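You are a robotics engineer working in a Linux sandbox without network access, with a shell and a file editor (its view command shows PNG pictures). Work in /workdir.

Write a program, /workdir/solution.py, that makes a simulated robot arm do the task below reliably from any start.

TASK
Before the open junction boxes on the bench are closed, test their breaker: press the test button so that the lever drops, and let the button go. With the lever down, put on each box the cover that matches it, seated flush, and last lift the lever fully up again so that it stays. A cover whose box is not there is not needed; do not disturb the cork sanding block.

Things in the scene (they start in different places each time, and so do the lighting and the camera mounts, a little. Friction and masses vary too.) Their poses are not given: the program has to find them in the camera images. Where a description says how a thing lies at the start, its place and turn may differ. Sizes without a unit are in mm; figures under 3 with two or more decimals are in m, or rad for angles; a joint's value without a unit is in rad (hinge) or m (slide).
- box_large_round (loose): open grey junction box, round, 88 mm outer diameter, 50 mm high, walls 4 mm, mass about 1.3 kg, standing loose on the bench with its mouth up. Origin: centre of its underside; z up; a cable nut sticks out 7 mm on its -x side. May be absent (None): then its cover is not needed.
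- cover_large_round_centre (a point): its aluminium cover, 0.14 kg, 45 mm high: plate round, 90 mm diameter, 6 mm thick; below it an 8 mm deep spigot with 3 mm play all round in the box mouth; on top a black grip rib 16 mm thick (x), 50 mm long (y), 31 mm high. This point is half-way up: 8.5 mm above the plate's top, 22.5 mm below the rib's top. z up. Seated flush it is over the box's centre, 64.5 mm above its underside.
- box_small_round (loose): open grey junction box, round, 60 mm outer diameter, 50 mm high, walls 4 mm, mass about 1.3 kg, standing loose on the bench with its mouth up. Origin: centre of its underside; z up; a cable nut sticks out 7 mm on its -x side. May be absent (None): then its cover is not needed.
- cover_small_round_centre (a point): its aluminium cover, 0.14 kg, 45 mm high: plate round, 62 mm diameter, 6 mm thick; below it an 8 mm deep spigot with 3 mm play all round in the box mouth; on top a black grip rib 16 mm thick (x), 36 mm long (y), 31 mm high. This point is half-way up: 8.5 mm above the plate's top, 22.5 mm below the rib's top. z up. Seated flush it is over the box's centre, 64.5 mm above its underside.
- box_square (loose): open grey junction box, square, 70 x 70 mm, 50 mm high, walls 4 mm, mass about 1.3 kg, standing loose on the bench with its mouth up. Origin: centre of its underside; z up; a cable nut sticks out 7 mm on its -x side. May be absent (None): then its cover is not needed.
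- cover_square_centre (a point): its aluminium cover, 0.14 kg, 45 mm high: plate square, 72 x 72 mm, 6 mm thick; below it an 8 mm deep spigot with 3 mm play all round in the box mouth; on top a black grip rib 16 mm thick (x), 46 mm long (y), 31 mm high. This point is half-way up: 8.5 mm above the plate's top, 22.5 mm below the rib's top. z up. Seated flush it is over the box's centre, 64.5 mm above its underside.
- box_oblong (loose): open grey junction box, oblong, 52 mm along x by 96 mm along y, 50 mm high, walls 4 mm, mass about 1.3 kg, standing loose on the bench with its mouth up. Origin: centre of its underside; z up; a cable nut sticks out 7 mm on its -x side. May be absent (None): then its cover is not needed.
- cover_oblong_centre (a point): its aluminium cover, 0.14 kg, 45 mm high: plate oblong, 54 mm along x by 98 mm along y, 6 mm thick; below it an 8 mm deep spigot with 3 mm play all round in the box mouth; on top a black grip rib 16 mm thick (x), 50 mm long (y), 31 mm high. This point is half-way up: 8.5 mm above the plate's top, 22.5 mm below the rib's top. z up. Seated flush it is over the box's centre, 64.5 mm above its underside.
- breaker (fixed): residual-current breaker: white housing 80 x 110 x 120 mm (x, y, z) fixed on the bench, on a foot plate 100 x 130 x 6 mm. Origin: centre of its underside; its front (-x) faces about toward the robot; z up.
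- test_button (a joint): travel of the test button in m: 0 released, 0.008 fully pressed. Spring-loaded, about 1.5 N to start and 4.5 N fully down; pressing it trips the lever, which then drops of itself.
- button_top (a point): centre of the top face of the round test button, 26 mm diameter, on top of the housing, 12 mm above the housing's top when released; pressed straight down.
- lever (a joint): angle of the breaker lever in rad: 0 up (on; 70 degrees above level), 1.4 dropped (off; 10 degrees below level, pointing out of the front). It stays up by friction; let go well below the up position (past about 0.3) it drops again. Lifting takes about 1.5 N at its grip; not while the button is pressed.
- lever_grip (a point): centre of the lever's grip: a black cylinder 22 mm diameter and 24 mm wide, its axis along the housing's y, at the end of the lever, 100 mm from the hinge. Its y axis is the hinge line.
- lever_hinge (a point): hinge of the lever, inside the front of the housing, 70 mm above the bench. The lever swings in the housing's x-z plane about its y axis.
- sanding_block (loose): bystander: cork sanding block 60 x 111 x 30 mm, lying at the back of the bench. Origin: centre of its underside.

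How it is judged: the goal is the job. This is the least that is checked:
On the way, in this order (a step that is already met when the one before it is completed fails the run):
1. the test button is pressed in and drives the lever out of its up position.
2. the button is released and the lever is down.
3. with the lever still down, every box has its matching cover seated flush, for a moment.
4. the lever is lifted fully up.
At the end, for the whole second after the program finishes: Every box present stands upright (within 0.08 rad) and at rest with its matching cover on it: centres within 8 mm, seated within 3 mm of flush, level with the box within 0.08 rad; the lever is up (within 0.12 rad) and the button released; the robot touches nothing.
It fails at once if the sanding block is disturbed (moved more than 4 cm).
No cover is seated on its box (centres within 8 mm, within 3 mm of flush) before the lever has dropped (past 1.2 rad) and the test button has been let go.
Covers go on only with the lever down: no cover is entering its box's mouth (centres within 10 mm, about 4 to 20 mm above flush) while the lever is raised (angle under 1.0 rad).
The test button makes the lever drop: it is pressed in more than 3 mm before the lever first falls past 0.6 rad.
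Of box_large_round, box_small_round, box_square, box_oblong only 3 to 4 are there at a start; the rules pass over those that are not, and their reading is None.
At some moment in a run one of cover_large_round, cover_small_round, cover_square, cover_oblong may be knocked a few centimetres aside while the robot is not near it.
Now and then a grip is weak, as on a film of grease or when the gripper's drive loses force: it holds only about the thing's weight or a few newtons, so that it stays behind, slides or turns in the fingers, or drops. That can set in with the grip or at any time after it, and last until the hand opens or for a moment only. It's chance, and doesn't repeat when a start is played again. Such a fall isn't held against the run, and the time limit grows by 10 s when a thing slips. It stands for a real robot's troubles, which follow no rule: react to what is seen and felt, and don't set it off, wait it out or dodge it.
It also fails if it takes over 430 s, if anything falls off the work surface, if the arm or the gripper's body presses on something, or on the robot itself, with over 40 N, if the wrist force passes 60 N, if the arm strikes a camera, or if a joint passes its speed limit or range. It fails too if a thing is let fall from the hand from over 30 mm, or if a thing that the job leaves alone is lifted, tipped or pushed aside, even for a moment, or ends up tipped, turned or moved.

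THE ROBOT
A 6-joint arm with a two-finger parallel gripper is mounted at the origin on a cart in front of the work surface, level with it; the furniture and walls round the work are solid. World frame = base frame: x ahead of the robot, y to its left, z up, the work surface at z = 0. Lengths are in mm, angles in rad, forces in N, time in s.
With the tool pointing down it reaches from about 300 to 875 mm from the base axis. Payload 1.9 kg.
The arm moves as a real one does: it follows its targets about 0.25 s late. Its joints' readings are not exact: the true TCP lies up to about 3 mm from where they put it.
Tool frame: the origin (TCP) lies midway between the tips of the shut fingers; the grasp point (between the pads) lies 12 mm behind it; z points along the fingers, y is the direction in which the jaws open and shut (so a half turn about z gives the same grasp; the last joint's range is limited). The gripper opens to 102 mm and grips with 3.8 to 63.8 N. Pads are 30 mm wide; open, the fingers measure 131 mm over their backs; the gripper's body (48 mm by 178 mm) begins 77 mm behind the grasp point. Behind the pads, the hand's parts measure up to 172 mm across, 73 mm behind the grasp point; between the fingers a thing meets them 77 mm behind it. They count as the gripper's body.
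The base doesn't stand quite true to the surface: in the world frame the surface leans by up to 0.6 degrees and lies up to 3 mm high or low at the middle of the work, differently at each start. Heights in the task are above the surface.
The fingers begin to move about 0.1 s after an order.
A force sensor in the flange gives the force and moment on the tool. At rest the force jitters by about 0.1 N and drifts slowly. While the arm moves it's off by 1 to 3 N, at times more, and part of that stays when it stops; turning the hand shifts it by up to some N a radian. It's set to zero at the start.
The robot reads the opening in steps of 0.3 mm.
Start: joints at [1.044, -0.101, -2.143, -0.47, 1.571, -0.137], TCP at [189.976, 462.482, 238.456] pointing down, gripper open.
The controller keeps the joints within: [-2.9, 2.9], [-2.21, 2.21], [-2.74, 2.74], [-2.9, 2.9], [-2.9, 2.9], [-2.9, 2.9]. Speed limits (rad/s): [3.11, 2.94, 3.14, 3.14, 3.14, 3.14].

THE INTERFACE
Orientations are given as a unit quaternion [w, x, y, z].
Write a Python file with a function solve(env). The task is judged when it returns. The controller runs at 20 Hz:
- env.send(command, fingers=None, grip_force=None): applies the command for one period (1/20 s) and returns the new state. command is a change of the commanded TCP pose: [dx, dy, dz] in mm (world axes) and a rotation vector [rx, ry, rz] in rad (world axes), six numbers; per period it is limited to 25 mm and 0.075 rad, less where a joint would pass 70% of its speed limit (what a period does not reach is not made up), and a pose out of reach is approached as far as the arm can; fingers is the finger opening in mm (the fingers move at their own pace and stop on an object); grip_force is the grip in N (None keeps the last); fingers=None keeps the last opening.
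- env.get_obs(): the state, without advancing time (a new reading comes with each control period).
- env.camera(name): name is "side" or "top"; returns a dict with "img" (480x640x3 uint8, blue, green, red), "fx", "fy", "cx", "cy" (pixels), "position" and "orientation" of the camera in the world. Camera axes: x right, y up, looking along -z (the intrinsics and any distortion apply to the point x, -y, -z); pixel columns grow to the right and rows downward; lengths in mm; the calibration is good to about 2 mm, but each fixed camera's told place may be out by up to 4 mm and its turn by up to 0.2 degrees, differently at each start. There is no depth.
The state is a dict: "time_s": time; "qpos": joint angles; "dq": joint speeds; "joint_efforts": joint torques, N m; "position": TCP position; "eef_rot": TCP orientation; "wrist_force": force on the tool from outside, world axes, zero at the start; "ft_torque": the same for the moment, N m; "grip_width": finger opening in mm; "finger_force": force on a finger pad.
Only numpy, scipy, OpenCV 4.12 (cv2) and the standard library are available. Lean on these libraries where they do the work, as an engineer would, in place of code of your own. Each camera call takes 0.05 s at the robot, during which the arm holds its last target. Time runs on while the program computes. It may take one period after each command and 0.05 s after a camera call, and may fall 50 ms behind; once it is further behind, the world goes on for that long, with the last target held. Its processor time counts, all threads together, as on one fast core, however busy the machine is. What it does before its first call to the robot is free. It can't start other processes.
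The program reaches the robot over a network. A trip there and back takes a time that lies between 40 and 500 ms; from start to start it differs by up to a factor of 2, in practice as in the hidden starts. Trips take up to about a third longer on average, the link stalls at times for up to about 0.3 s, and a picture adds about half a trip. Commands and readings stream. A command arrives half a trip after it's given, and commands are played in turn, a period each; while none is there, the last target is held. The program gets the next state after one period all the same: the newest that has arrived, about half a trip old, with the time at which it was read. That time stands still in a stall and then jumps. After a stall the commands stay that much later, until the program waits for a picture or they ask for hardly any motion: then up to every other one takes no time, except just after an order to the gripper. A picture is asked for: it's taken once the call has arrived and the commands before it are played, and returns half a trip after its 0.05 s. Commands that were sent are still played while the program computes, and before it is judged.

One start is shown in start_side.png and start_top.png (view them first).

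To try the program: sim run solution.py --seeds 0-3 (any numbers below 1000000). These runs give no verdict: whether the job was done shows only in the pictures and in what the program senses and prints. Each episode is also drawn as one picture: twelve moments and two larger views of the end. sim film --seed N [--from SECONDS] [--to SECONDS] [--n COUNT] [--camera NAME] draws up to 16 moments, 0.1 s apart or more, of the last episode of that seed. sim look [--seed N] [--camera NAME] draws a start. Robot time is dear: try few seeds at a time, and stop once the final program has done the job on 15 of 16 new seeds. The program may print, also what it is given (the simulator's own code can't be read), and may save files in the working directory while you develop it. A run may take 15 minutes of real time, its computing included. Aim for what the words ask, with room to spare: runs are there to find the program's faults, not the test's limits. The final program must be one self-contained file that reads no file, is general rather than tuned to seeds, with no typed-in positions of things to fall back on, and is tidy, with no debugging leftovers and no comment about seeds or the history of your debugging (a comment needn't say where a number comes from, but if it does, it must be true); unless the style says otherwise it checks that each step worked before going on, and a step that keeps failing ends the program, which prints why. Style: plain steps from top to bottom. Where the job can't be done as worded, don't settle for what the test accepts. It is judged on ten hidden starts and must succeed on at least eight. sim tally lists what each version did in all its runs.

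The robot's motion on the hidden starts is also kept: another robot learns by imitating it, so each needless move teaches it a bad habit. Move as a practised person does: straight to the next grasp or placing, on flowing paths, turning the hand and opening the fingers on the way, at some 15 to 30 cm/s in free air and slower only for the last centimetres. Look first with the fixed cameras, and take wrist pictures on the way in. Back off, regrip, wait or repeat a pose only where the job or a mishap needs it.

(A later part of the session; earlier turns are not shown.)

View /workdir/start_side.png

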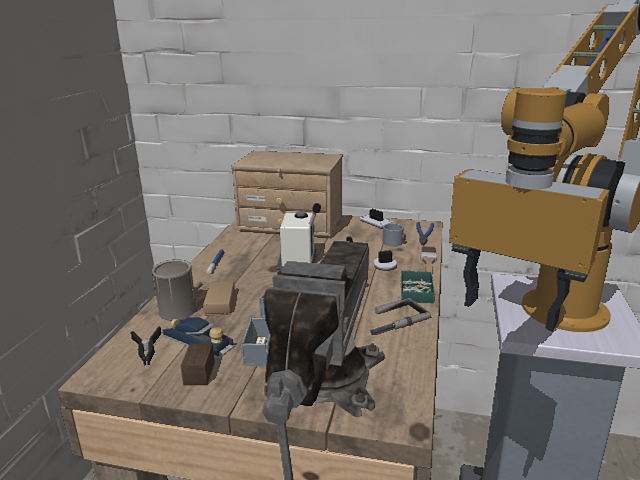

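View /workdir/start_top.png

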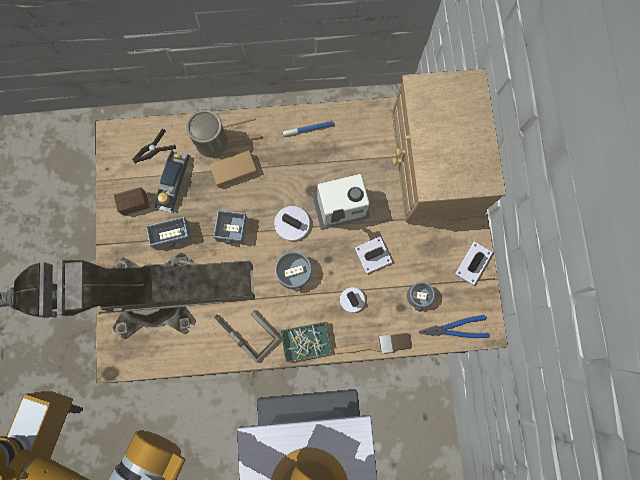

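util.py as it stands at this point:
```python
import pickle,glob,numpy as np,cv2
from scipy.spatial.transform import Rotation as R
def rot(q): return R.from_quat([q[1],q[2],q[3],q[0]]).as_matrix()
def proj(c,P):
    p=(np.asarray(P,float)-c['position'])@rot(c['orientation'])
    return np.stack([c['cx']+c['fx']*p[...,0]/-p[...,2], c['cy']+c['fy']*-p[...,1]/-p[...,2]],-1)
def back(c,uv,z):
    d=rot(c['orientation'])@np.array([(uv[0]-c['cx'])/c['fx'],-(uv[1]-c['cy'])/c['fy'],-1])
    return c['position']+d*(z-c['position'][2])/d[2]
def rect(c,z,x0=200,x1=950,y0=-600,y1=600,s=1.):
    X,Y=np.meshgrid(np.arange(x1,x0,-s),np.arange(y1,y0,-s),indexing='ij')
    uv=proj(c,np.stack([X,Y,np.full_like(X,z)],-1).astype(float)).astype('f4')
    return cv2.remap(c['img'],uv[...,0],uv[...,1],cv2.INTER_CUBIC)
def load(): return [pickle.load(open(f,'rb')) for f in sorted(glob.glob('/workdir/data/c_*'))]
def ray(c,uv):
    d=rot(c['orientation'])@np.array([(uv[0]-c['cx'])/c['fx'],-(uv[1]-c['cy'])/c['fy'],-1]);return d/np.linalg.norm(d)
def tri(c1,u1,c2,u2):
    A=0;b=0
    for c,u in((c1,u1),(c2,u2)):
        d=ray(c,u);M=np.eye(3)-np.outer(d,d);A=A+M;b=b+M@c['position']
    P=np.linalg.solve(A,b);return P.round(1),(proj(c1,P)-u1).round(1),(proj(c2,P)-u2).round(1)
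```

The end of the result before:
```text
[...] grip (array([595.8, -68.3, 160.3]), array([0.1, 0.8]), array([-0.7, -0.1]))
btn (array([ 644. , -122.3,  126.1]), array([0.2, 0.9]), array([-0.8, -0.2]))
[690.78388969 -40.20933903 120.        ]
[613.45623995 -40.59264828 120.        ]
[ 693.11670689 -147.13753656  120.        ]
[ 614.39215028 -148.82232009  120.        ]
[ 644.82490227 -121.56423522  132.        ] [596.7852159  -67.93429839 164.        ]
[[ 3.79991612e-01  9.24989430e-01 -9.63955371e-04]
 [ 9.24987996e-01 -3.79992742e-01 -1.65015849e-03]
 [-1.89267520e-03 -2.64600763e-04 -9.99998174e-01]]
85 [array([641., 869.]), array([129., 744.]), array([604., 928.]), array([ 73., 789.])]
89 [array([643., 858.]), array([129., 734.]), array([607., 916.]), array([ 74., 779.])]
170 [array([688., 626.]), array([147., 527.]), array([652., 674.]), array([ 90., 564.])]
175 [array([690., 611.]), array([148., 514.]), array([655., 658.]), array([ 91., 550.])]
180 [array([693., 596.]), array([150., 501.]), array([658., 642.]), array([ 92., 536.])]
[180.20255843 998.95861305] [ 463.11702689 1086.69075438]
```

```bash
cd /workdir; python3 -c "
from util import *
D=load()
d=D[2]
cv2.imwrite('pics/a.png',np.hstack([cv2.resize(d['side']['img'][240:480,380:640],None,fx=3,fy=3),cv2.resize(d['top']['img'][240:480,380:640],None,fx=3,fy=3)]))
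im=d['top']['img'].astype('f4')
c=(im[...,2]-im[...,0])/(im[...,2]+im[...,0]+10)
w=im[...,2]-im[...,0]
cv2.imwrite('pics/b.png',np.vstack([cv2.resize(np.clip(x,0,255).astype('u1')[180:330,130:500],None,fx=4,fy=4,interpolation=0) for x in (c*500+100,w*2+80)]))
print(d['top']['img'][310,355:365],d['top']['img'][302,320:335])
"
```

View /workdir/pics/a.png

View /workdir/pics/b.png

```text
[[146 181 210]
 [148 182 210]
 [143 178 204]
 [135 171 199]
 [110 145 175]
 [255 255 250]
 [251 250 248]
 [247 247 246]
 [246 246 246]
 [244 245 244]] [[146 180 208]
 [138 177 202]
 [141 181 208]
 [113 146 166]
 [159 154 139]
 [165 161 149]
 [ 85  84  76]
 [ 82  80  75]
 [ 68  67  59]
 [255 255 255]
 [255 255 255]
 [158 193 206]
 [200 236 242]
 [255 251 246]
 [255 252 246]]
```

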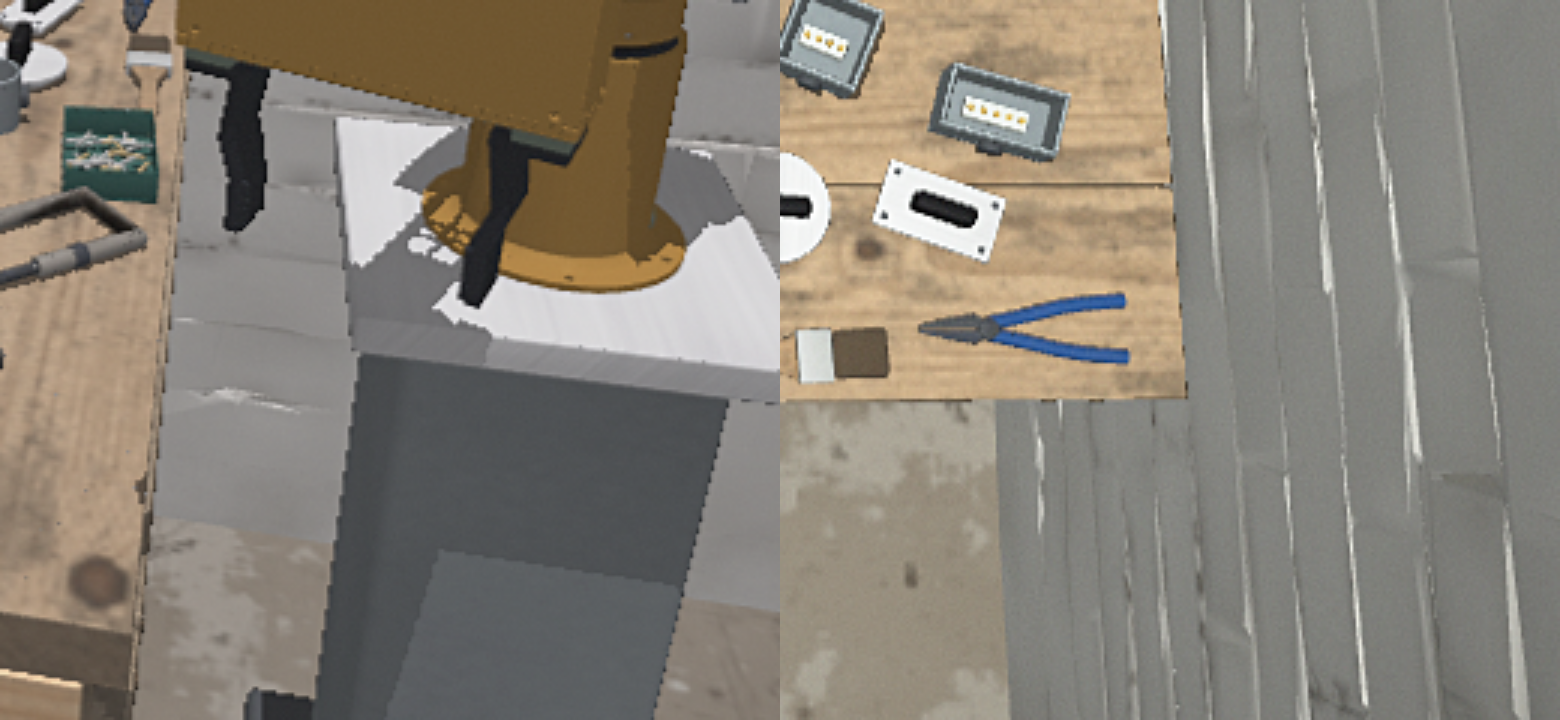

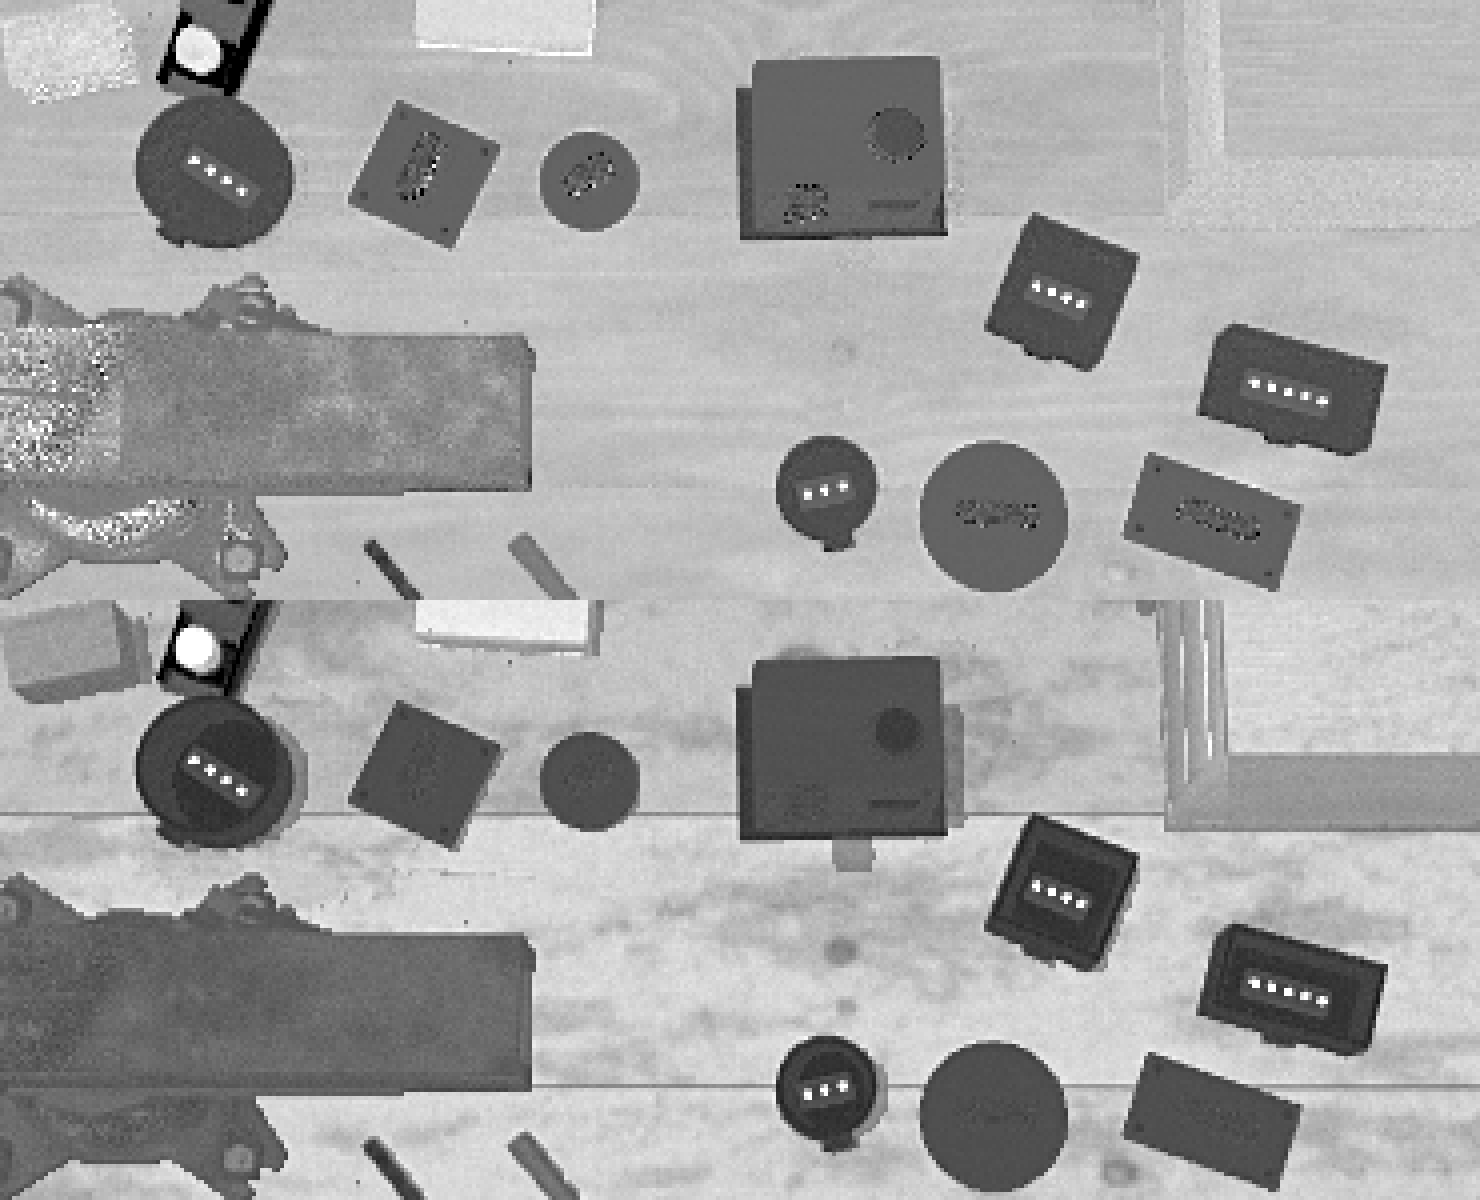

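```bash
cd /workdir; for s in $(seq 34 69); do sim look --seed $s --camera top; done >/dev/null
cat > mklooks.py <<'E'
from util import *
d=load()[2];T=d['top']
print('wall')
S=d['side']
# floor/wall line: intersect side rays with plane through top rays
t1=ray(T,(380+(996-780)/3,240+402/3));t2=ray(T,(380+(1011-780)/3,240+718/3));n=np.cross(t1,t2)
for uv in [(380+180/3,240+520/3),(380+778/3,240+610/3)]:
    r=ray(S,uv);print(S['position']+r*(n@(T['position']-S['position']))/(n@r))
sift=cv2.SIFT_create(contrastThreshold=.015)
g=lambda im:cv2.resize(cv2.cvtColor(im,6),None,fx=2,fy=2,interpolation=cv2.INTER_CUBIC)
k0,d0=sift.detectAndCompute(g(T['img']),None)
P=np.array([back(T,(np.array(k.pt)+.5)/2-.5,0) for k in k0]);ok=(P[:,0]>275)&(P[:,0]<980)&(abs(P[:,1])<500)
P=P[ok];d0=d0[ok]
K=np.array([[T['fx'],0,T['cx']],[0,T['fy'],T['cy']],[0,0,1]])
out=[]
for i in range(5,66):
    im=cv2.imread('pics/look_%d.png'%i);k,dd=sift.detectAndCompute(g(im),None)
    m=[a for a,b in cv2.BFMatcher().knnMatch(d0,dd,k=2) if a.distance<.75*b.distance]
    X=P[[a.queryIdx for a in m]];u=(np.array([k[a.trainIdx].pt for a in m])+.5)/2-.5
    _,rv,tv,inl=cv2.solvePnPRansac(X,u,K,None,reprojectionError=.8,iterationsCount=500)
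    Rc=cv2.Rodrigues(rv)[0];pos=(-Rc.T@tv).ravel();q=R.from_matrix(Rc.T@np.diag([1,-1,-1])).as_quat()
    c=dict(T,img=im,position=pos,orientation=q[[3,0,1,2]]);out.append(c);print(i,len(inl),pos.round(),end='; ')
pickle.dump(out+[x['top'] for x in load()],open('looks.pkl','wb'))
E
python3 mklooks.py
cat > vis.py <<'E'
import math
from dataclasses import dataclass

import cv2
import numpy as np
from scipy.spatial.transform import Rotation

cv2.setNumThreads(1)

# Shapes in mm: (x size, y size, round?)
BOXES = {"large round": (88, 88, True), "small round": (60, 60, True),
         "square": (70, 70, False), "oblong": (52, 96, False)}
RIB_LENGTH = {"large round": 50, "small round": 36, "square": 46, "oblong": 50}
BOX_HEIGHT, SPIGOT, PLATE_TOP, RIB_TOP, RIB_WIDTH = 50, 8, 14, 45, 16
WORK_AREA = np.array([[290, -505], [800, 480]])


def turn(yaw):
    c, s = math.cos(yaw), math.sin(yaw)
    return np.array([[c, -s], [s, c]])


def wrap(angle, period=2 * math.pi):
    return (angle + period / 2) % period - period / 2


def matrix(quat):
    return Rotation.from_quat(np.roll(quat, -1)).as_matrix()


def outline(sx, sy, is_round=False, step=3.0):
    """Points and outward normals round a circle or a rectangle."""
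    if is_round:
        a = np.linspace(0, 2 * math.pi, int(math.pi * sx / step), endpoint=False)
        normals = np.c_[np.cos(a), np.sin(a)]
        return normals * sx / 2, normals
    points, normals = [], []
    for normal, depth, length in (((1, 0), sx, sy), ((-1, 0), sx, sy), ((0, 1), sy, sx), ((0, -1), sy, sx)):
        for t in np.linspace(-length / 2 + 3, length / 2 - 3, max(2, int(length / step))):
            points.append((normal[0] * depth / 2 - normal[1] * t, normal[1] * depth / 2 + normal[0] * t))
            normals.append(normal)
    return np.array(points), np.array(normals, float)


@dataclass
class Fit:
    xy: np.ndarray
    yaw: float
    z: float
    score: float
    grow: float = 0.


class Picture:
    def __init__(self, shot):
        self.eye, self.axes = np.array(shot["position"]), matrix(shot["orientation"])
        self.focal = np.array([shot["fx"], -shot["fy"]])
        self.centre = np.array([shot["cx"], shot["cy"]])
        self.bgr = shot["img"].astype(np.float32)
        blue, _, red = cv2.split(self.bgr)
        self.grey = self.bgr.mean(axis=2)
        self.warmth = (red - blue) / (red + blue + 10)
        (x0, y0), (x1, y1) = WORK_AREA
        self.area = np.zeros(self.grey.shape, np.uint8)
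        corners = self.project([(x0, y0, 0), (x0, y1, 0), (x1, y1, 0), (x1, y0, 0)])
        cv2.fillConvexPoly(self.area, corners.astype(np.int32), 1)
        self.wood = float(np.median(self.warmth[self.area > 0]))
        self.light = float(np.median(self.grey[self.area > 0]))

    def project(self, points):
        p = (np.asarray(points, float) - self.eye) @ self.axes
        return self.centre + self.focal * p[..., :2] / -p[..., 2:]

    def on_plane(self, pixel, z):
        ray = self.axes @ np.append((pixel - self.centre) / self.focal, -1)
        return (self.eye + ray * (z - self.eye[2]) / ray[2])[:2]

    def sample(self, image, xy, z):
        points = np.concatenate([xy, np.broadcast_to(z, xy.shape[:-1])[..., None]], axis=-1)
        pixels = np.atleast_3d(self.project(points)).astype(np.float32).reshape(len(xy), -1, 2)
        return cv2.remap(image, pixels, None, cv2.INTER_LINEAR).reshape(xy.shape[:-1])

    def fit(self, image, level, shape, z_low, z_high, xy, yaw, reach=(12, 8, 5, 3, 3), use=None):
        """Fit the silhouette of an upright prism to where `image` rises through `level`."""
        xy = np.array(xy, float)
        for r in reach:
            arms, normals = shape[0] @ turn(yaw).T, shape[1] @ turn(yaw).T
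            facing = np.sum((self.eye[:2] - xy - arms) * normals, axis=1) > 0
            z = np.where(facing, z_low, z_high).astype(float)
            t = np.arange(-r, r + 0.5)
            v = self.sample(image, (xy + arms)[:, None] + t[:, None] * normals[:, None], z[:, None]) - level
            rises = (v[:, :-1] < 0) & (v[:, 1:] >= 0)
            where = np.where(rises, t[:-1] + v[:, :-1] / np.minimum(v[:, :-1] - v[:, 1:], -1e-6), 1e3)
            offset = where[np.arange(len(v)), np.abs(where).argmin(axis=1)]
            wanted = np.ones(len(v), bool) if use is None else use(xy + arms, z, xy, yaw)
            found = (offset < 1e3) & wanted
            if found.sum() < 8:
                return Fit(xy, yaw, z_low, 0.0)
            lever = (arms[:, 0] * normals[:, 1] - arms[:, 1] * normals[:, 0]) / 30
            jac, offset = np.c_[normals, lever][found], offset[found]
            step = np.zeros(3)
            for _ in range(3):
                weighted = jac.T / (1 + ((offset - jac @ step) / (r / 3)) ** 2)
                step = np.linalg.solve(weighted @ jac + 0.05 * np.eye(3), weighted @ offset)
            xy, yaw = xy + step[:2], yaw + step[2] / 30
        res=offset - jac @ step
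        return Fit(xy, yaw, z_low, float(np.sum(np.abs(res) < 1.6) / wanted.sum()),np.median(res))

    def blobs(self, mask, low, high, z):
        """Centre and yaw (long axis along y) of each blob of `low` to `high` pixels in the work area."""
        count, labels, stats, centres = cv2.connectedComponentsWithStats(mask.astype(np.uint8) & self.area)
        for i in range(1, count):
            x, y, w, h, size = stats[i]
            if low <= size <= high:
                m = cv2.moments((labels[y:y + h, x:x + w] == i).astype(np.uint8))
                a = 0.5 * math.atan2(2 * m["mu11"], m["mu20"] - m["mu02"])
                xy = self.on_plane(centres[i], z)
                along = self.on_plane(centres[i] + (math.cos(a), math.sin(a)), z) - xy
                yield xy, wrap(math.atan2(along[1], along[0]) + math.pi / 2, math.pi)

    def dark_spots(self, z):
        """Black things with a much brighter ground round them: ribs, the button's collar, the lever's grip."""
        ground = cv2.morphologyEx(self.grey, cv2.MORPH_CLOSE, np.ones((15, 15), np.uint8))
        return self.blobs((self.grey < 0.24 * ground) & (ground > 0.5 * self.light), 45, 330, z)


def find_boxes(pic):
    """The boxes by name; the brass screws of their terminal strips show where to try the outlines."""
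    ground = cv2.medianBlur(pic.warmth, 5)
    screws = ((pic.warmth > ground + 0.1) & (ground < pic.wood - 0.1)).astype(np.uint8)
    strips = cv2.dilate(screws, np.ones((5, 5), np.uint8))
    boxes = {}
    for xy, yaw in pic.blobs(strips, 45, 260, 12):
        fits = {name: pic.fit(pic.warmth, pic.wood - 0.125, outline(*size), 0, BOX_HEIGHT, xy, yaw)
                for name, size in BOXES.items()}
        name = max(fits, key=lambda n: fits[n].score)
        if fits[name].score > (boxes[name].score if name in boxes else 0.3):
            boxes[name] = fits[name]
    return boxes


def fit_cover(pic, name, xy, yaw, z):
    sx, sy, is_round = BOXES[name]
    plate = pic.fit(pic.warmth, pic.wood - 0.095, outline(sx + 2, sy + 2, is_round), z + SPIGOT, z + PLATE_TOP, xy, yaw)
    if plate.score > 0.3 and is_round:
        white = np.median(pic.sample(pic.grey, plate.xy + 0.8 * outline(sx, sy, True)[0], z + PLATE_TOP))
        rib = pic.fit(pic.grey, 0.28 * white, outline(RIB_WIDTH, RIB_LENGTH[name], step=2), z + PLATE_TOP, z + RIB_TOP,
                      plate.xy, yaw, reach=(8, 5, 3, 3))
        plate.yaw = rib.yaw
        plate.rib=rib
    plate.z = z
    return plate


def find_covers(pic):
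    covers = {}
    for xy, yaw in pic.dark_spots(30):
        fits = {name: fit_cover(pic, name, xy, yaw, 0) for name in BOXES}
        name = max(fits, key=lambda n: fits[n].score)
        if fits[name].score > (covers[name].score if name in covers else 0.3):
            covers[name] = fits[name]
    return covers


def find_breaker(pic):
    housing, foot = outline(80, 110), outline(100, 130)
    shape = tuple(np.vstack(p) for p in zip(housing, foot))
    is_foot = np.arange(len(shape[0])) >= len(housing[0])
    parts = (((80, 110), 120, is_foot), ((100, 130), 6, ~is_foot))

    def on_silhouette(points, z, xy, yaw):
        pixels, clear = pic.project(np.c_[points, z]), np.ones(len(points), bool)
        for (sx, sy), height, others in parts:
            corners = [(*(xy + turn(yaw) @ (i * sx / 2, j * sy / 2)), h) for i in (-1, 1) for j in (-1, 1) for h in (0, height)]
            hull = cv2.convexHull(pic.project(corners).astype(np.float32))
            clear[others] = [cv2.pointPolygonTest(hull, tuple(p), True) < -0.5 for p in pixels[others]]
        return clear

    solid = cv2.morphologyEx((pic.warmth < pic.wood - 0.095).astype(np.uint8) & pic.area, cv2.MORPH_CLOSE, np.ones((3, 3), np.uint8))
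    thick = cv2.distanceTransform(solid, cv2.DIST_L2, 5) > 17
    fits = [pic.fit(pic.warmth, pic.wood - 0.11, shape, 0, np.where(is_foot, 6, 120), xy, 0.0,
                    reach=(20, 14, 10, 6, 4, 3, 3), use=on_silhouette) for xy, _ in pic.blobs(thick, 1, 2000, 70)]
    return max(fits, key=lambda f: f.score)
E
cat > tv.py <<'E'
import pickle,time,sys
from vis import *
L=pickle.load(open('looks.pkl','rb'))
for i,c in enumerate(L):
    t=time.process_time();p=Picture(c);b=find_boxes(p);t1=time.process_time();cv=find_covers(p);t2=time.process_time();k=find_breaker(p);t3=time.process_time()
    loc=[]
    for z in (122,164):
        s=[turn(-k.yaw)@(xy-k.xy) for xy,_ in p.dark_spots(z)]
        ref=(-8,-28) if z==122 else (-56,28)
        loc.append(min(s,key=lambda v:np.linalg.norm(v-ref)).round(1))
    print(i,'w%.2f'%p.wood,'B',' '.join('%s%.2f/%.1f'%(n[:2],f.score,f.grow) for n,f in sorted(b.items())),'| C',' '.join('%s%.2f/%.1f'%(n[:2],f.score,f.grow) for n,f in sorted(cv.items())),'| K %.2f'%k.score,k.xy.round(),round(k.yaw,2),*loc,'%.2f %.2f %.2f'%(t1-t,t2-t1,t3-t2))
E
python3 tv.py
```

```text
wall
[ 241.04548539 -537.88453156 -797.30051073]
[-454.37482531 -533.08797605 -788.69185928]
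5 949 [ 344.  -35. 1408.]; 6 834 [ 322.  -56. 1434.]; 7 816 [ 309.  -57. 1399.]; 8 1041 [ 311.  -48. 1436.]; 9 711 [ 339.  -53. 1416.]; 10 918 [ 308.  -63. 1398.]; 11 743 [ 316.  -71. 1400.]; 12 1049 [ 310.  -57. 1430.]; 13 1212 [ 333.  -43. 1399.]; 14 589 [ 278.  -68. 1422.]; 15 725 [ 304.  -66. 1430.]; 16 650 [ 342.  -30. 1426.]; 17 920 [ 329.  -47. 1435.]; 18 821 [ 347.  -26. 1442.]; 19 576 [ 325.  -42. 1438.]; 20 840 [ 331.  -42. 1414.]; 21 665 [ 304.  -35. 1425.]; 22 966 [ 318.  -77. 1423.]; 23 760 [ 302.  -46. 1437.]; 24 681 [ 286.  -59. 1397.]; 25 1072 [ 330.  -61. 1420.]; 26 775 [ 300.  -51. 1427.]; 27 677 [ 292.  -42. 1422.]; 28 1208 [ 322.  -45. 1422.]; 29 761 [ 335.  -73. 1423.]; 30 831 [ 346.  -41. 1422.]; 31 791 [ 340.  -35. 1421.]; 32 928 [ 306.  -57. 1416.]; 33 1342 [ 327.  -37. 1423.]; 34 935 [ 317.  -75. 1401.]; 35 824 [ 329.  -68. 1425.]; 36 1016 [ 307.  -74. 1400.]; 37 778 [ 299.  -53. 1410.]; 38 356 [ 318.  -84. 1430.]; 39 1337 [ 338.  -32. 1425.]; 40 631 [ 320.  -37. 1420.]; 41 885 [ 318.  -57. 1417.]; 42 872 [ 303.  -46. 1405.]; 43 861 [ 314.  -74. 1397.]; 44 1215 [ 324.  -38. 1435.]; 45 801 [ 300.  -44. 1415.]; 46 964 [ 358.  -27. 1436.]; 47 799 [ 305.  -44. 1408.]; 48 871 [ 314.  -44. 1422.]; 49 863 [ 316.  -75. 1419.]; 50 852 [ 309.  -48. 1430.]; 51 895 [ 299.  -38. 1407.]; 52 988 [ 326.  -38. 1433.]; 53 1047 [ 306.  -60. 1415.]; 54 734 [ 313.  -36. 1424.]; 55 983 [ 338.  -35. 1432.]; 56 664 [ 329.  -69. 1406.]; 57 1308 [ 318.  -51. 1409.]; 58 1046 [ 329.  -69. 1413.]; 59 959 [ 319.  -38. 1431.]; 60 957 [ 333.  -57. 1419.]; 61 1096 [ 325.  -43. 1421.]; 62 779 [ 335.  -27. 1442.]; 63 724 [ 340.  -75. 1436.]; 64 616 [ 334.  -64. 1431.]; 65 756 [ 337.  -73. 1430.]; 0 w0.18 B ob0.94/-0.3 sm0.87/-0.3 sq0.92/-0.3 | C la1.00/-0.1 ob1.00/-0.0 sm1.00/-0.3 sq1.00/0.2 | K 0.72 [ 697. -162.] -0.29 [-16.3 -26.3] [-67.4  27.5] 0.12 0.08 0.03
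1 w0.18 B la0.80/-0.7 ob0.52/-0.0 sm0.77/-0.8 sq0.92/-0.4 | C la1.00/-0.0 ob1.00/0.2 sm1.00/-0.1 sq1.00/-0.0 | K 0.71 [ 681. -152.] -0.18 [-18.7 -26.6] [-29.9 -24.8] 0.10 0.03 0.03
2 w0.18 B la0.92/-0.5 ob0.95/-0.2 sm0.89/-0.6 sq0.92/-0.2 | C la1.00/-0.1 ob1.00/-0.1 sm1.00/-0.1 sq0.96/0.2 | K 0.70 [ 695. -165.] -0.13 [-17.3 -28.1] [-65.8  27. ] 0.14 0.05 0.04
3 w0.17 B la0.91/-0.5 ob0.93/-0.4 sm0.89/-0.5 sq0.50/0.0 | C la1.00/-0.0 ob1.00/0.1 sm1.00/-0.2 sq1.00/0.2 | K 0.75 [ 666. -157.] -0.08 [-20.3 -26.2] [-65.7  28.7] 0.14 0.08 0.04
4 w0.16 B la0.93/-0.3 ob0.94/-0.3 sm0.71/-0.4 sq0.98/-0.1 | C la1.00/0.2 ob1.00/0.2 | K 0.71 [ 635. -126.] -0.04 [ 19.8 152.2] [  9.5 149.2] 0.13 0.02 0.04
5 w0.18 B la0.92/-0.6 ob0.94/-0.4 sm0.53/-0.0 sq0.92/-0.2 | C la1.00/0.1 ob1.00/0.1 sm1.00/-0.3 sq1.00/0.0 | K 0.74 [667. -85.] -0.09 [-17.4 -26.8] [-65.   24.7] 0.16 0.09 0.07
6 w0.18 B la0.54/-0.5 ob0.78/-0.3 sm0.61/-0.9 sq0.62/-0.8 | C la0.94/-0.6 ob1.00/-0.2 | K 0.72 [ 698. -191.] 0.03 [-68.7 188.7] [-78.9 186.8] 0.16 0.02 0.03
7 w0.17 B la0.85/-0.8 ob0.94/-0.3 sm0.85/-0.7 sq0.97/-0.3 | C la0.98/-0.4 ob1.00/0.1 sm1.00/-0.2 sq1.00/0.1 | K 0.72 [638. -84.] 0.0 [-19.1 -26.5] [-29.  -24.7] 0.15 0.10 0.04
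8 w0.21 B la0.89/-1.0 ob0.96/-0.6 sm0.82/-0.8 sq0.98/-0.4 | C la1.00/-0.1 ob1.00/0.2 sm1.00/0.0 sq1.00/0.2 | K 0.72 [ 704. -155.] -0.23 [-19.9 -27.7] [-32.  -25.9] 0.17 0.05 0.05
9 w0.19 B la0.84/-0.6 ob0.40/-0.1 sm0.68/-0.7 sq0.90/-0.6 | C la1.00/-0.2 ob1.00/-0.0 sm1.00/-0.1 sq1.00/-0.3 | K 0.71 [ 716. -117.] -0.18 [-19.2 -28.2] [-69.1  23.8] 0.16 0.09 0.05
10 w0.18 B la0.72/-0.9 ob0.93/-0.5 sm0.79/-0.6 sq0.90/-0.5 | C la1.00/-0.0 ob1.00/0.1 sm1.00/-0.1 sq1.00/-0.0 | K 0.74 [ 678. -189.] 0.07 [-18.7 -26. ] [-65.6  30.8] 0.15 0.05 0.04
11 w0.17 B ob0.94/-0.3 sm0.55/-1.2 sq0.92/-0.3 | C la1.00/-0.3 ob0.33/-0.2 sm1.00/-0.4 sq1.00/-0.2 | K 0.75 [ 700. -180.] -0.3 [-17.  -25.1] [-66.   28.1] 0.12 0.04 0.02
12 w0.16 B la0.65/-0.7 ob0.87/-0.5 sm0.76/-0.7 sq0.91/-0.1 | C la1.00/-0.1 ob1.00/-0.1 sq1.00/-0.4 | K 0.73 [ 658. -146.] 0.11 [-17.5 -23.2] [-27.1 -18.2] 0.09 0.03 0.02
13 w0.19 B la0.95/-0.2 ob0.50/-0.3 sm0.90/0.0 sq0.80/-0.0 | C la1.00/0.3 ob0.99/0.3 sm1.00/0.0 sq1.00/0.3 | K 0.70 [ 661. -167.] -0.34 [-16.8 -24.9] [-64.1  29.4] 0.16 0.07 0.05
14 w0.20 B la0.92/-0.2 ob0.93/-0.1 sm0.90/-0.3 sq0.90/0.0 | C la1.00/0.1 ob1.00/0.2 sm1.00/-0.1 sq1.00/0.2 | K 0.75 [ 671. -130.] -0.17 [-15.7 -27.4] [-63.1  27.4] 0.18 0.06 0.05
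15 w0.17 B la0.75/-0.7 ob0.40/0.0 sm0.77/-0.6 sq0.51/0.1 | C la1.00/-0.1 ob1.00/0.3 sm1.00/-0.5 sq1.00/0.1 | K 0.75 [ 658. -116.] -0.21 [-19.  -25.9] [-29.3 -24.9] 0.13 0.10 0.04
16 w0.17 B la0.77/-0.8 ob0.92/-0.6 sm0.82/-0.6 sq0.95/-0.6 | C sq1.00/-0.1 | K 0.73 [ 692. -140.] -0.04 [-20.5 -28.2] [-32.5 -24.4] 0.11 0.02 0.02
17 w0.16 B la0.84/-0.6 ob0.50/0.0 sm0.69/-0.9 sq0.93/-0.7 | C la1.00/-0.3 ob1.00/-0.0 sm1.00/-0.3 sq1.00/0.1 | K 0.72 [ 677. -191.] -0.36 [-18.2 -27.3] [-29.8 -27.1] 0.12 0.05 0.04
18 w0.18 B ob0.93/-0.5 sm0.79/-0.5 sq0.92/-0.5 | C la1.00/0.1 ob1.00/0.3 sm1.00/0.0 sq1.00/0.1 | K 0.74 [ 697. -161.] 0.12 [-17.8 -24.6] [-67.2  32.1] 0.15 0.08 0.02
19 w0.15 B ob0.97/-0.5 sm0.73/-1.1 sq0.92/-0.6 | C la0.99/-0.4 ob1.00/-0.0 sm1.00/-0.1 sq1.00/-0.2 | K 0.73 [ 705. -167.] -0.19 [-21.9 -25.9] [-76.3  27.1] 0.12 0.08 0.02
20 w0.19 B la0.49/0.1 ob0.94/-0.4 sm0.76/-0.6 sq0.92/-0.4 | C la1.00/-0.0 ob1.00/0.2 sm1.00/0.1 sq1.00/-0.0 | K 0.73 [ 689. -147.] -0.24 [-17.6 -28.2] [-65.7  25.1] 0.17 0.06 0.04
21 w0.16 B la0.48/0.0 ob0.93/-0.3 sm0.84/-0.5 sq0.90/-0.5 | C la1.00/0.0 ob1.00/0.1 sm1.00/-0.4 sq1.00/0.1 | K 0.69 [ 700. -100.] 0.06 [-18.1 -26.3] [-30.3 -23.2] 0.10 0.03 0.01
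22 w0.17 B la0.90/-0.7 ob0.93/-0.6 sm0.82/-0.8 sq0.91/-0.5 | C la1.00/-0.3 ob1.00/0.1 sm0.94/-0.5 sq1.00/0.1 | K 0.75 [ 683. -170.] -0.09 [-140.1  -20. ] [-148.6  -16.5] 0.11 0.06 0.03
23 w0.15 B la0.48/-0.0 ob0.93/-0.2 sm0.87/-0.6 sq0.92/-0.1 | C la0.98/-0.5 ob1.00/-0.2 sm1.00/-0.4 sq1.00/-0.0 | K 0.75 [ 671. -153.] -0.04 [-18.4 -26.5] [-64.   28.6] 0.07 0.08 0.02
24 w0.15 B la0.92/-0.8 ob0.97/-0.3 sm0.60/-0.3 sq0.92/-0.3 | C la1.00/-0.5 ob1.00/-0.1 sm1.00/-0.4 sq1.00/-0.2 | K 0.75 [ 696. -138.] -0.28 [-16.8 -28. ] [-65.9  24.4] 0.08 0.05 0.03
25 w0.19 B la0.78/-0.8 ob0.88/-0.4 sm0.53/-0.1 sq0.95/-0.3 | C ob0.93/0.2 sm1.00/0.1 sq1.00/0.3 | K 0.68 [ 676. -164.] 0.05 [-45.9 196. ] [-54.9 194.2] 0.12 0.02 0.03
26 w0.18 B la0.87/-0.6 ob0.89/-0.2 sm0.48/0.0 sq0.91/-0.6 | C la1.00/0.1 ob1.00/0.2 sm1.00/-0.1 sq1.00/0.1 | K 0.67 [ 694. -163.] -0.17 [-18.4 -26.1] [-29.8 -23.1] 0.10 0.04 0.03
27 w0.19 B la0.78/-0.5 ob0.92/-0.6 sm0.84/-0.9 sq0.92/-0.5 | C la1.00/0.0 ob1.00/0.1 sm1.00/-0.0 sq1.00/0.1 | K 0.69 [ 646. -193.] -0.19 [-19.4 -25.7] [-30.4 -22.7] 0.14 0.05 0.04
28 w0.18 B la0.92/-0.6 ob0.94/-0.3 sm0.82/-0.6 sq0.91/-0.4 | C la1.00/-0.4 ob1.00/-0.0 sm1.00/-0.3 sq1.00/0.0 | K 0.74 [ 649. -154.] -0.01 [-17.9 -25.8] [-64.1  28.8] 0.20 0.09 0.05
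29 w0.17 B la0.78/-0.6 ob0.93/-0.4 sm0.68/-0.8 sq0.91/-0.5 | C la1.00/-0.3 ob1.00/-0.3 sm1.00/-0.2 sq1.00/0.0 | K 0.68 [670. -91.] -0.19 [-18.4 -28.9] [-29.3 -29.6] 0.22 0.06 0.03
30 w0.18 B la0.92/-0.5 ob0.93/-0.2 sm0.90/-0.4 | C la1.00/-0.1 ob1.00/-0.1 sm1.00/-0.2 sq1.00/-0.1 | K 0.70 [ 707. -146.] -0.03 [-17.7 -26.9] [-64.3  27.1] 0.15 0.07 0.05
31 w0.17 B la0.77/-0.7 ob0.94/-0.3 sm0.81/-0.6 sq0.50/0.0 | C la1.00/-0.1 ob1.00/-0.0 sm1.00/-0.1 sq1.00/0.2 | K 0.73 [ 686. -138.] -0.12 [-19.  -28.1] [-31.  -26.5] 0.12 0.05 0.03
32 w0.17 B la0.95/-0.5 ob0.94/-0.7 sm0.89/-0.6 sq1.00/-0.5 | C la1.00/-0.2 ob1.00/0.0 sq1.00/0.1 | K 0.73 [ 661. -194.] -0.18 [-160.     1.8] [-167.2    4.2] 0.17 0.04 0.04
33 w0.16 B la0.88/-0.4 ob0.88/-0.1 sm0.89/-0.5 sq0.98/-0.3 | C la1.00/0.1 sm1.00/-0.0 sq1.00/0.3 | K 0.75 [ 688. -168.] 0.02 [-288.5   10. ] [-291.1   12.6] 0.16 0.03 0.03
34 w0.21 B la0.93/-0.6 ob0.93/-0.3 sm0.89/-0.4 sq0.42/-0.0 | C la1.00/0.0 ob1.00/0.1 sm1.00/-0.1 sq1.00/-0.1 | K 0.75 [ 707. -140.] -0.08 [-17.6 -25.7] [-66.3  28.6] 0.17 0.08 0.05
35 w0.19 B la0.97/-0.6 ob0.93/-0.3 sm0.90/-0.5 sq0.93/-0.2 | C la1.00/0.1 ob1.00/0.1 sm1.00/-0.3 sq1.00/0.2 | K 0.70 [ 693. -179.] -0.21 [-19.2 -27.1] [-68.2  28.9] 0.18 0.07 0.05
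36 w0.18 B ob0.94/-0.3 sm0.92/-0.7 sq0.92/-0.3 | C la1.00/-0.1 ob1.00/0.2 sm1.00/-0.0 sq1.00/0.2 | K 0.74 [ 667. -154.] 0.09 [-16.9 -26.9] [-65.5  28.9] 0.18 0.07 0.04
37 w0.19 B la0.49/-0.1 ob0.95/-0.4 sm0.53/-0.5 sq0.96/-0.3 | C la0.98/-0.4 ob0.44/0.3 sm1.00/-0.1 sq1.00/-0.1 | K 0.73 [ 653. -155.] -0.29 [-16.6 -27.2] [-28.1 -26.2] 0.12 0.08 0.04
38 w0.16 B la0.90/-0.8 ob0.93/-0.4 sm0.89/-0.5 sq0.97/-0.1 | C la1.00/-0.4 ob1.00/-0.3 sm1.00/-0.2 sq1.00/-0.2 | K 0.72 [ 709. -135.] -0.36 [-17.6 -28.7] [-66.9  21.8] 0.14 0.07 0.04
39 w0.21 B la0.93/-0.4 ob0.93/-0.4 sm0.87/-0.6 sq0.93/-0.3 | C la1.00/0.2 ob1.00/0.3 sm1.00/0.2 sq1.00/0.1 | K 0.75 [ 701. -103.] -0.21 [-19.4 -27.4] [-66.3  25.6] 0.16 0.07 0.05
40 w0.15 B la0.75/-0.7 ob0.94/-0.4 sm0.77/-1.1 sq0.98/-0.4 | C la1.00/-0.3 ob1.00/-0.0 sm1.00/-0.3 sq1.00/-0.1 | K 0.70 [ 640. -131.] -0.09 [-19.3 -26.6] [-29.9 -23.9] 0.16 0.06 0.03
41 w0.18 B la0.83/-0.4 ob0.93/0.1 sm0.90/-0.4 sq0.92/-0.1 | C la0.99/0.2 ob1.00/0.3 sm1.00/-0.2 sq1.00/0.2 | K 0.74 [ 660. -109.] 0.13 [-14.3 -26.4] [-58.7  29.7] 0.09 0.04 0.03
42 w0.20 B la0.92/-0.7 ob0.93/-0.3 sq0.93/-0.3 | C la1.00/-0.4 ob1.00/-0.1 sm1.00/-0.4 sq1.00/-0.0 | K 0.74 [ 693. -156.] -0.23 [-19.  -26.6] [-67.2  26.3] 0.14 0.09 0.05
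43 w0.18 B la0.88/-0.7 ob0.46/-0.5 sm0.90/-0.7 sq0.92/-0.5 | C la1.00/0.2 ob1.00/-0.0 sm1.00/-0.1 sq1.00/0.0 | K 0.70 [ 707. -160.] -0.13 [-16.8 -27.6] [-66.7  27.3] 0.13 0.06 0.03
44 w0.18 B la0.92/-0.6 ob0.95/-0.2 sm0.92/-0.6 sq0.95/-0.2 | C la1.00/-0.1 ob1.00/0.3 sm1.00/-0.2 sq1.00/0.3 | K 0.74 [ 671. -168.] -0.21 [-18.  -28.1] [-65.2  26.3] 0.17 0.07 0.05
45 w0.17 B la0.53/-0.2 ob0.50/0.0 sm0.65/-0.9 sq0.84/-0.4 | C ob1.00/0.0 | K 0.72 [ 716. -130.] 0.1 [-62.2 413.4] [-73.  404.1] 0.13 0.01 0.02
46 w0.18 B la0.80/-0.7 ob0.93/-0.4 sm0.94/-0.4 sq0.92/-0.4 | C la1.00/-0.1 ob1.00/0.2 sm0.95/-0.4 sq1.00/0.1 | K 0.74 [ 682. -165.] 0.05 [-19.1 -25.5] [-67.4  31.9] 0.21 0.13 0.05
47 w0.16 B la0.93/-0.5 ob0.93/-0.4 sm0.92/-0.7 sq0.84/-0.4 | C la1.00/-0.1 ob1.00/0.2 sm1.00/-0.1 sq1.00/0.2 | K 0.75 [699. -72.] -0.01 [-18.7 -26.3] [-64.4  27.2] 0.16 0.06 0.04
48 w0.16 B la0.89/-0.7 ob0.93/-0.6 sm0.87/-0.9 sq0.92/-0.5 | C la1.00/-0.2 ob1.00/-0.2 sm1.00/-0.3 sq1.00/-0.1 | K 0.74 [ 657. -145.] 0.07 [-16.  -26.2] [-62.5  28. ] 0.13 0.08 0.03
49 w0.17 B la0.74/-0.7 ob0.84/-0.9 sm0.65/-0.5 sq0.85/-0.6 | C la1.00/-0.0 ob1.00/-0.1 sm1.00/-0.3 | K 0.68 [ 676. -117.] -0.07 [-19.3 -25.3] [-30.6 -22.7] 0.14 0.04 0.03
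50 w0.17 B la0.83/-0.6 ob0.93/-0.2 sm0.87/-1.0 sq0.93/-0.4 | C la1.00/-0.1 ob1.00/0.1 sm1.00/-0.3 sq1.00/-0.1 | K 0.70 [ 690. -195.] -0.3 [-17.1 -26.4] [-65.7  27.7] 0.14 0.06 0.03
51 w0.18 B la0.93/-0.6 ob0.93/-0.1 sm0.92/-0.7 sq0.92/-0.5 | C la1.00/-0.1 ob1.00/0.1 sm1.00/-0.2 sq1.00/-0.0 | K 0.74 [ 643. -140.] -0.12 [-18.6 -28.6] [-28.5 -26.6] 0.12 0.04 0.03
52 w0.15 B la0.93/-0.6 ob0.96/-0.3 sm0.84/-0.4 sq0.92/-0.4 | C la1.00/-0.1 ob0.96/-0.2 sm1.00/-0.3 sq1.00/0.0 | K 0.73 [ 677. -168.] -0.27 [-19.5 -26.7] [-66.2  25.9] 0.14 0.07 0.03
53 w0.17 B la0.93/-0.5 ob0.93/-0.2 sm0.94/-0.8 sq0.92/-0.2 | C la1.00/-0.1 ob1.00/0.2 sm1.00/-0.3 sq1.00/0.0 | K 0.73 [ 693. -122.] -0.04 [-17.  -27.2] [-63.1  26.4] 0.17 0.08 0.05
54 w0.18 B la0.80/-0.7 ob0.96/-0.7 sm0.69/-0.7 sq0.80/-0.7 | C la1.00/-0.3 ob1.00/0.2 sm1.00/-0.1 sq1.00/-0.0 | K 0.72 [ 676. -167.] 0.02 [-18.9 -25.1] [-29.7 -19.9] 0.12 0.04 0.04
55 w0.17 B la0.89/-0.8 ob0.94/-0.5 sm0.89/-0.8 sq0.91/-0.2 | C la1.00/-0.2 ob1.00/-0.0 sm1.00/-0.2 sq1.00/0.0 | K 0.71 [ 718. -117.] -0.03 [-18.8 -25.7] [-65.9  27.8] 0.12 0.09 0.03
56 w0.16 B la0.91/-0.6 ob0.93/-0.4 sq0.92/-0.3 | C la1.00/-0.1 ob1.00/0.1 sm1.00/0.1 sq1.00/0.1 | K 0.74 [ 673. -183.] -0.03 [-17.4 -24.6] [-63.   30.4] 0.14 0.06 0.04
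57 w0.18 B ob0.94/-0.3 sm0.90/-0.2 sq0.84/-0.3 | C la1.00/0.4 ob1.00/0.2 sm1.00/0.1 sq1.00/0.4 | K 0.58 [ 646. -154.] 0.05 [-16.5 -24.4] [-61.3  32.2] 0.15 0.04 0.03
58 w0.20 B la0.93/-0.5 ob0.93/-0.2 sm0.90/-0.4 sq0.92/-0.2 | C la1.00/0.1 ob1.00/0.1 sm1.00/-0.0 sq1.00/0.2 | K 0.74 [ 685. -139.] -0.21 [-16.3 -28.4] [-62.7  25.3] 0.11 0.04 0.04
59 w0.17 B la0.98/-0.8 ob0.32/0.1 sm0.89/-0.7 sq0.98/-0.5 | C la1.00/-0.0 ob1.00/-0.1 sm1.00/-0.1 sq1.00/0.0 | K 0.70 [ 718. -126.] 0.02 [-20.2 -26.1] [-31.8 -23.1] 0.10 0.03 0.03
60 w0.17 B la0.79/-0.8 ob0.98/-0.6 sm0.63/-0.6 sq0.50/-0.0 | C la1.00/-0.2 ob1.00/-0.1 sm0.97/-0.5 sq1.00/0.1 | K 0.68 [ 695. -134.] -0.02 [-17.6 -27. ] [-28.6 -24.4] 0.11 0.05 0.04
61 w0.17 B la0.72/-0.5 ob0.92/-0.6 sm0.31/0.6 sq0.89/-0.6 | C la1.00/-0.4 ob1.00/-0.0 sm1.00/-0.3 sq1.00/-0.2 | K 0.72 [ 680. -136.] 0.02 [-20.6 -25.7] [-67.3  28.7] 0.07 0.04 0.03
62 w0.19 B la0.90/-0.6 ob0.96/-0.1 sm0.90/-0.7 sq0.93/-0.6 | C la1.00/-0.1 ob1.00/-0.0 sm1.00/-0.1 sq1.00/0.0 | K 0.75 [ 676. -137.] 0.02 [-16.8 -27.9] [-64.5  27.4] 0.10 0.04 0.03
63 w0.18 B la0.86/-0.6 ob0.93/-0.2 sm0.90/-0.6 sq0.93/-0.2 | C la1.00/-0.1 ob1.00/-0.1 sm1.00/0.0 sq1.00/0.1 | K 0.71 [658. -93.] 0.02 [-18.1 -25.6] [-62.3  26.6] 0.09 0.04 0.03
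64 w0.20 B la0.92/-0.5 ob0.93/-0.2 sm0.90/-0.5 sq0.92/-0.2 | C la1.00/-0.4 ob1.00/-0.2 sm1.00/-0.1 sq1.00/-0.1 | K 0.75 [ 670. -110.] 0.02 [-16.2 -26.3] [-62.2  27.4] 0.11 0.04 0.03
```

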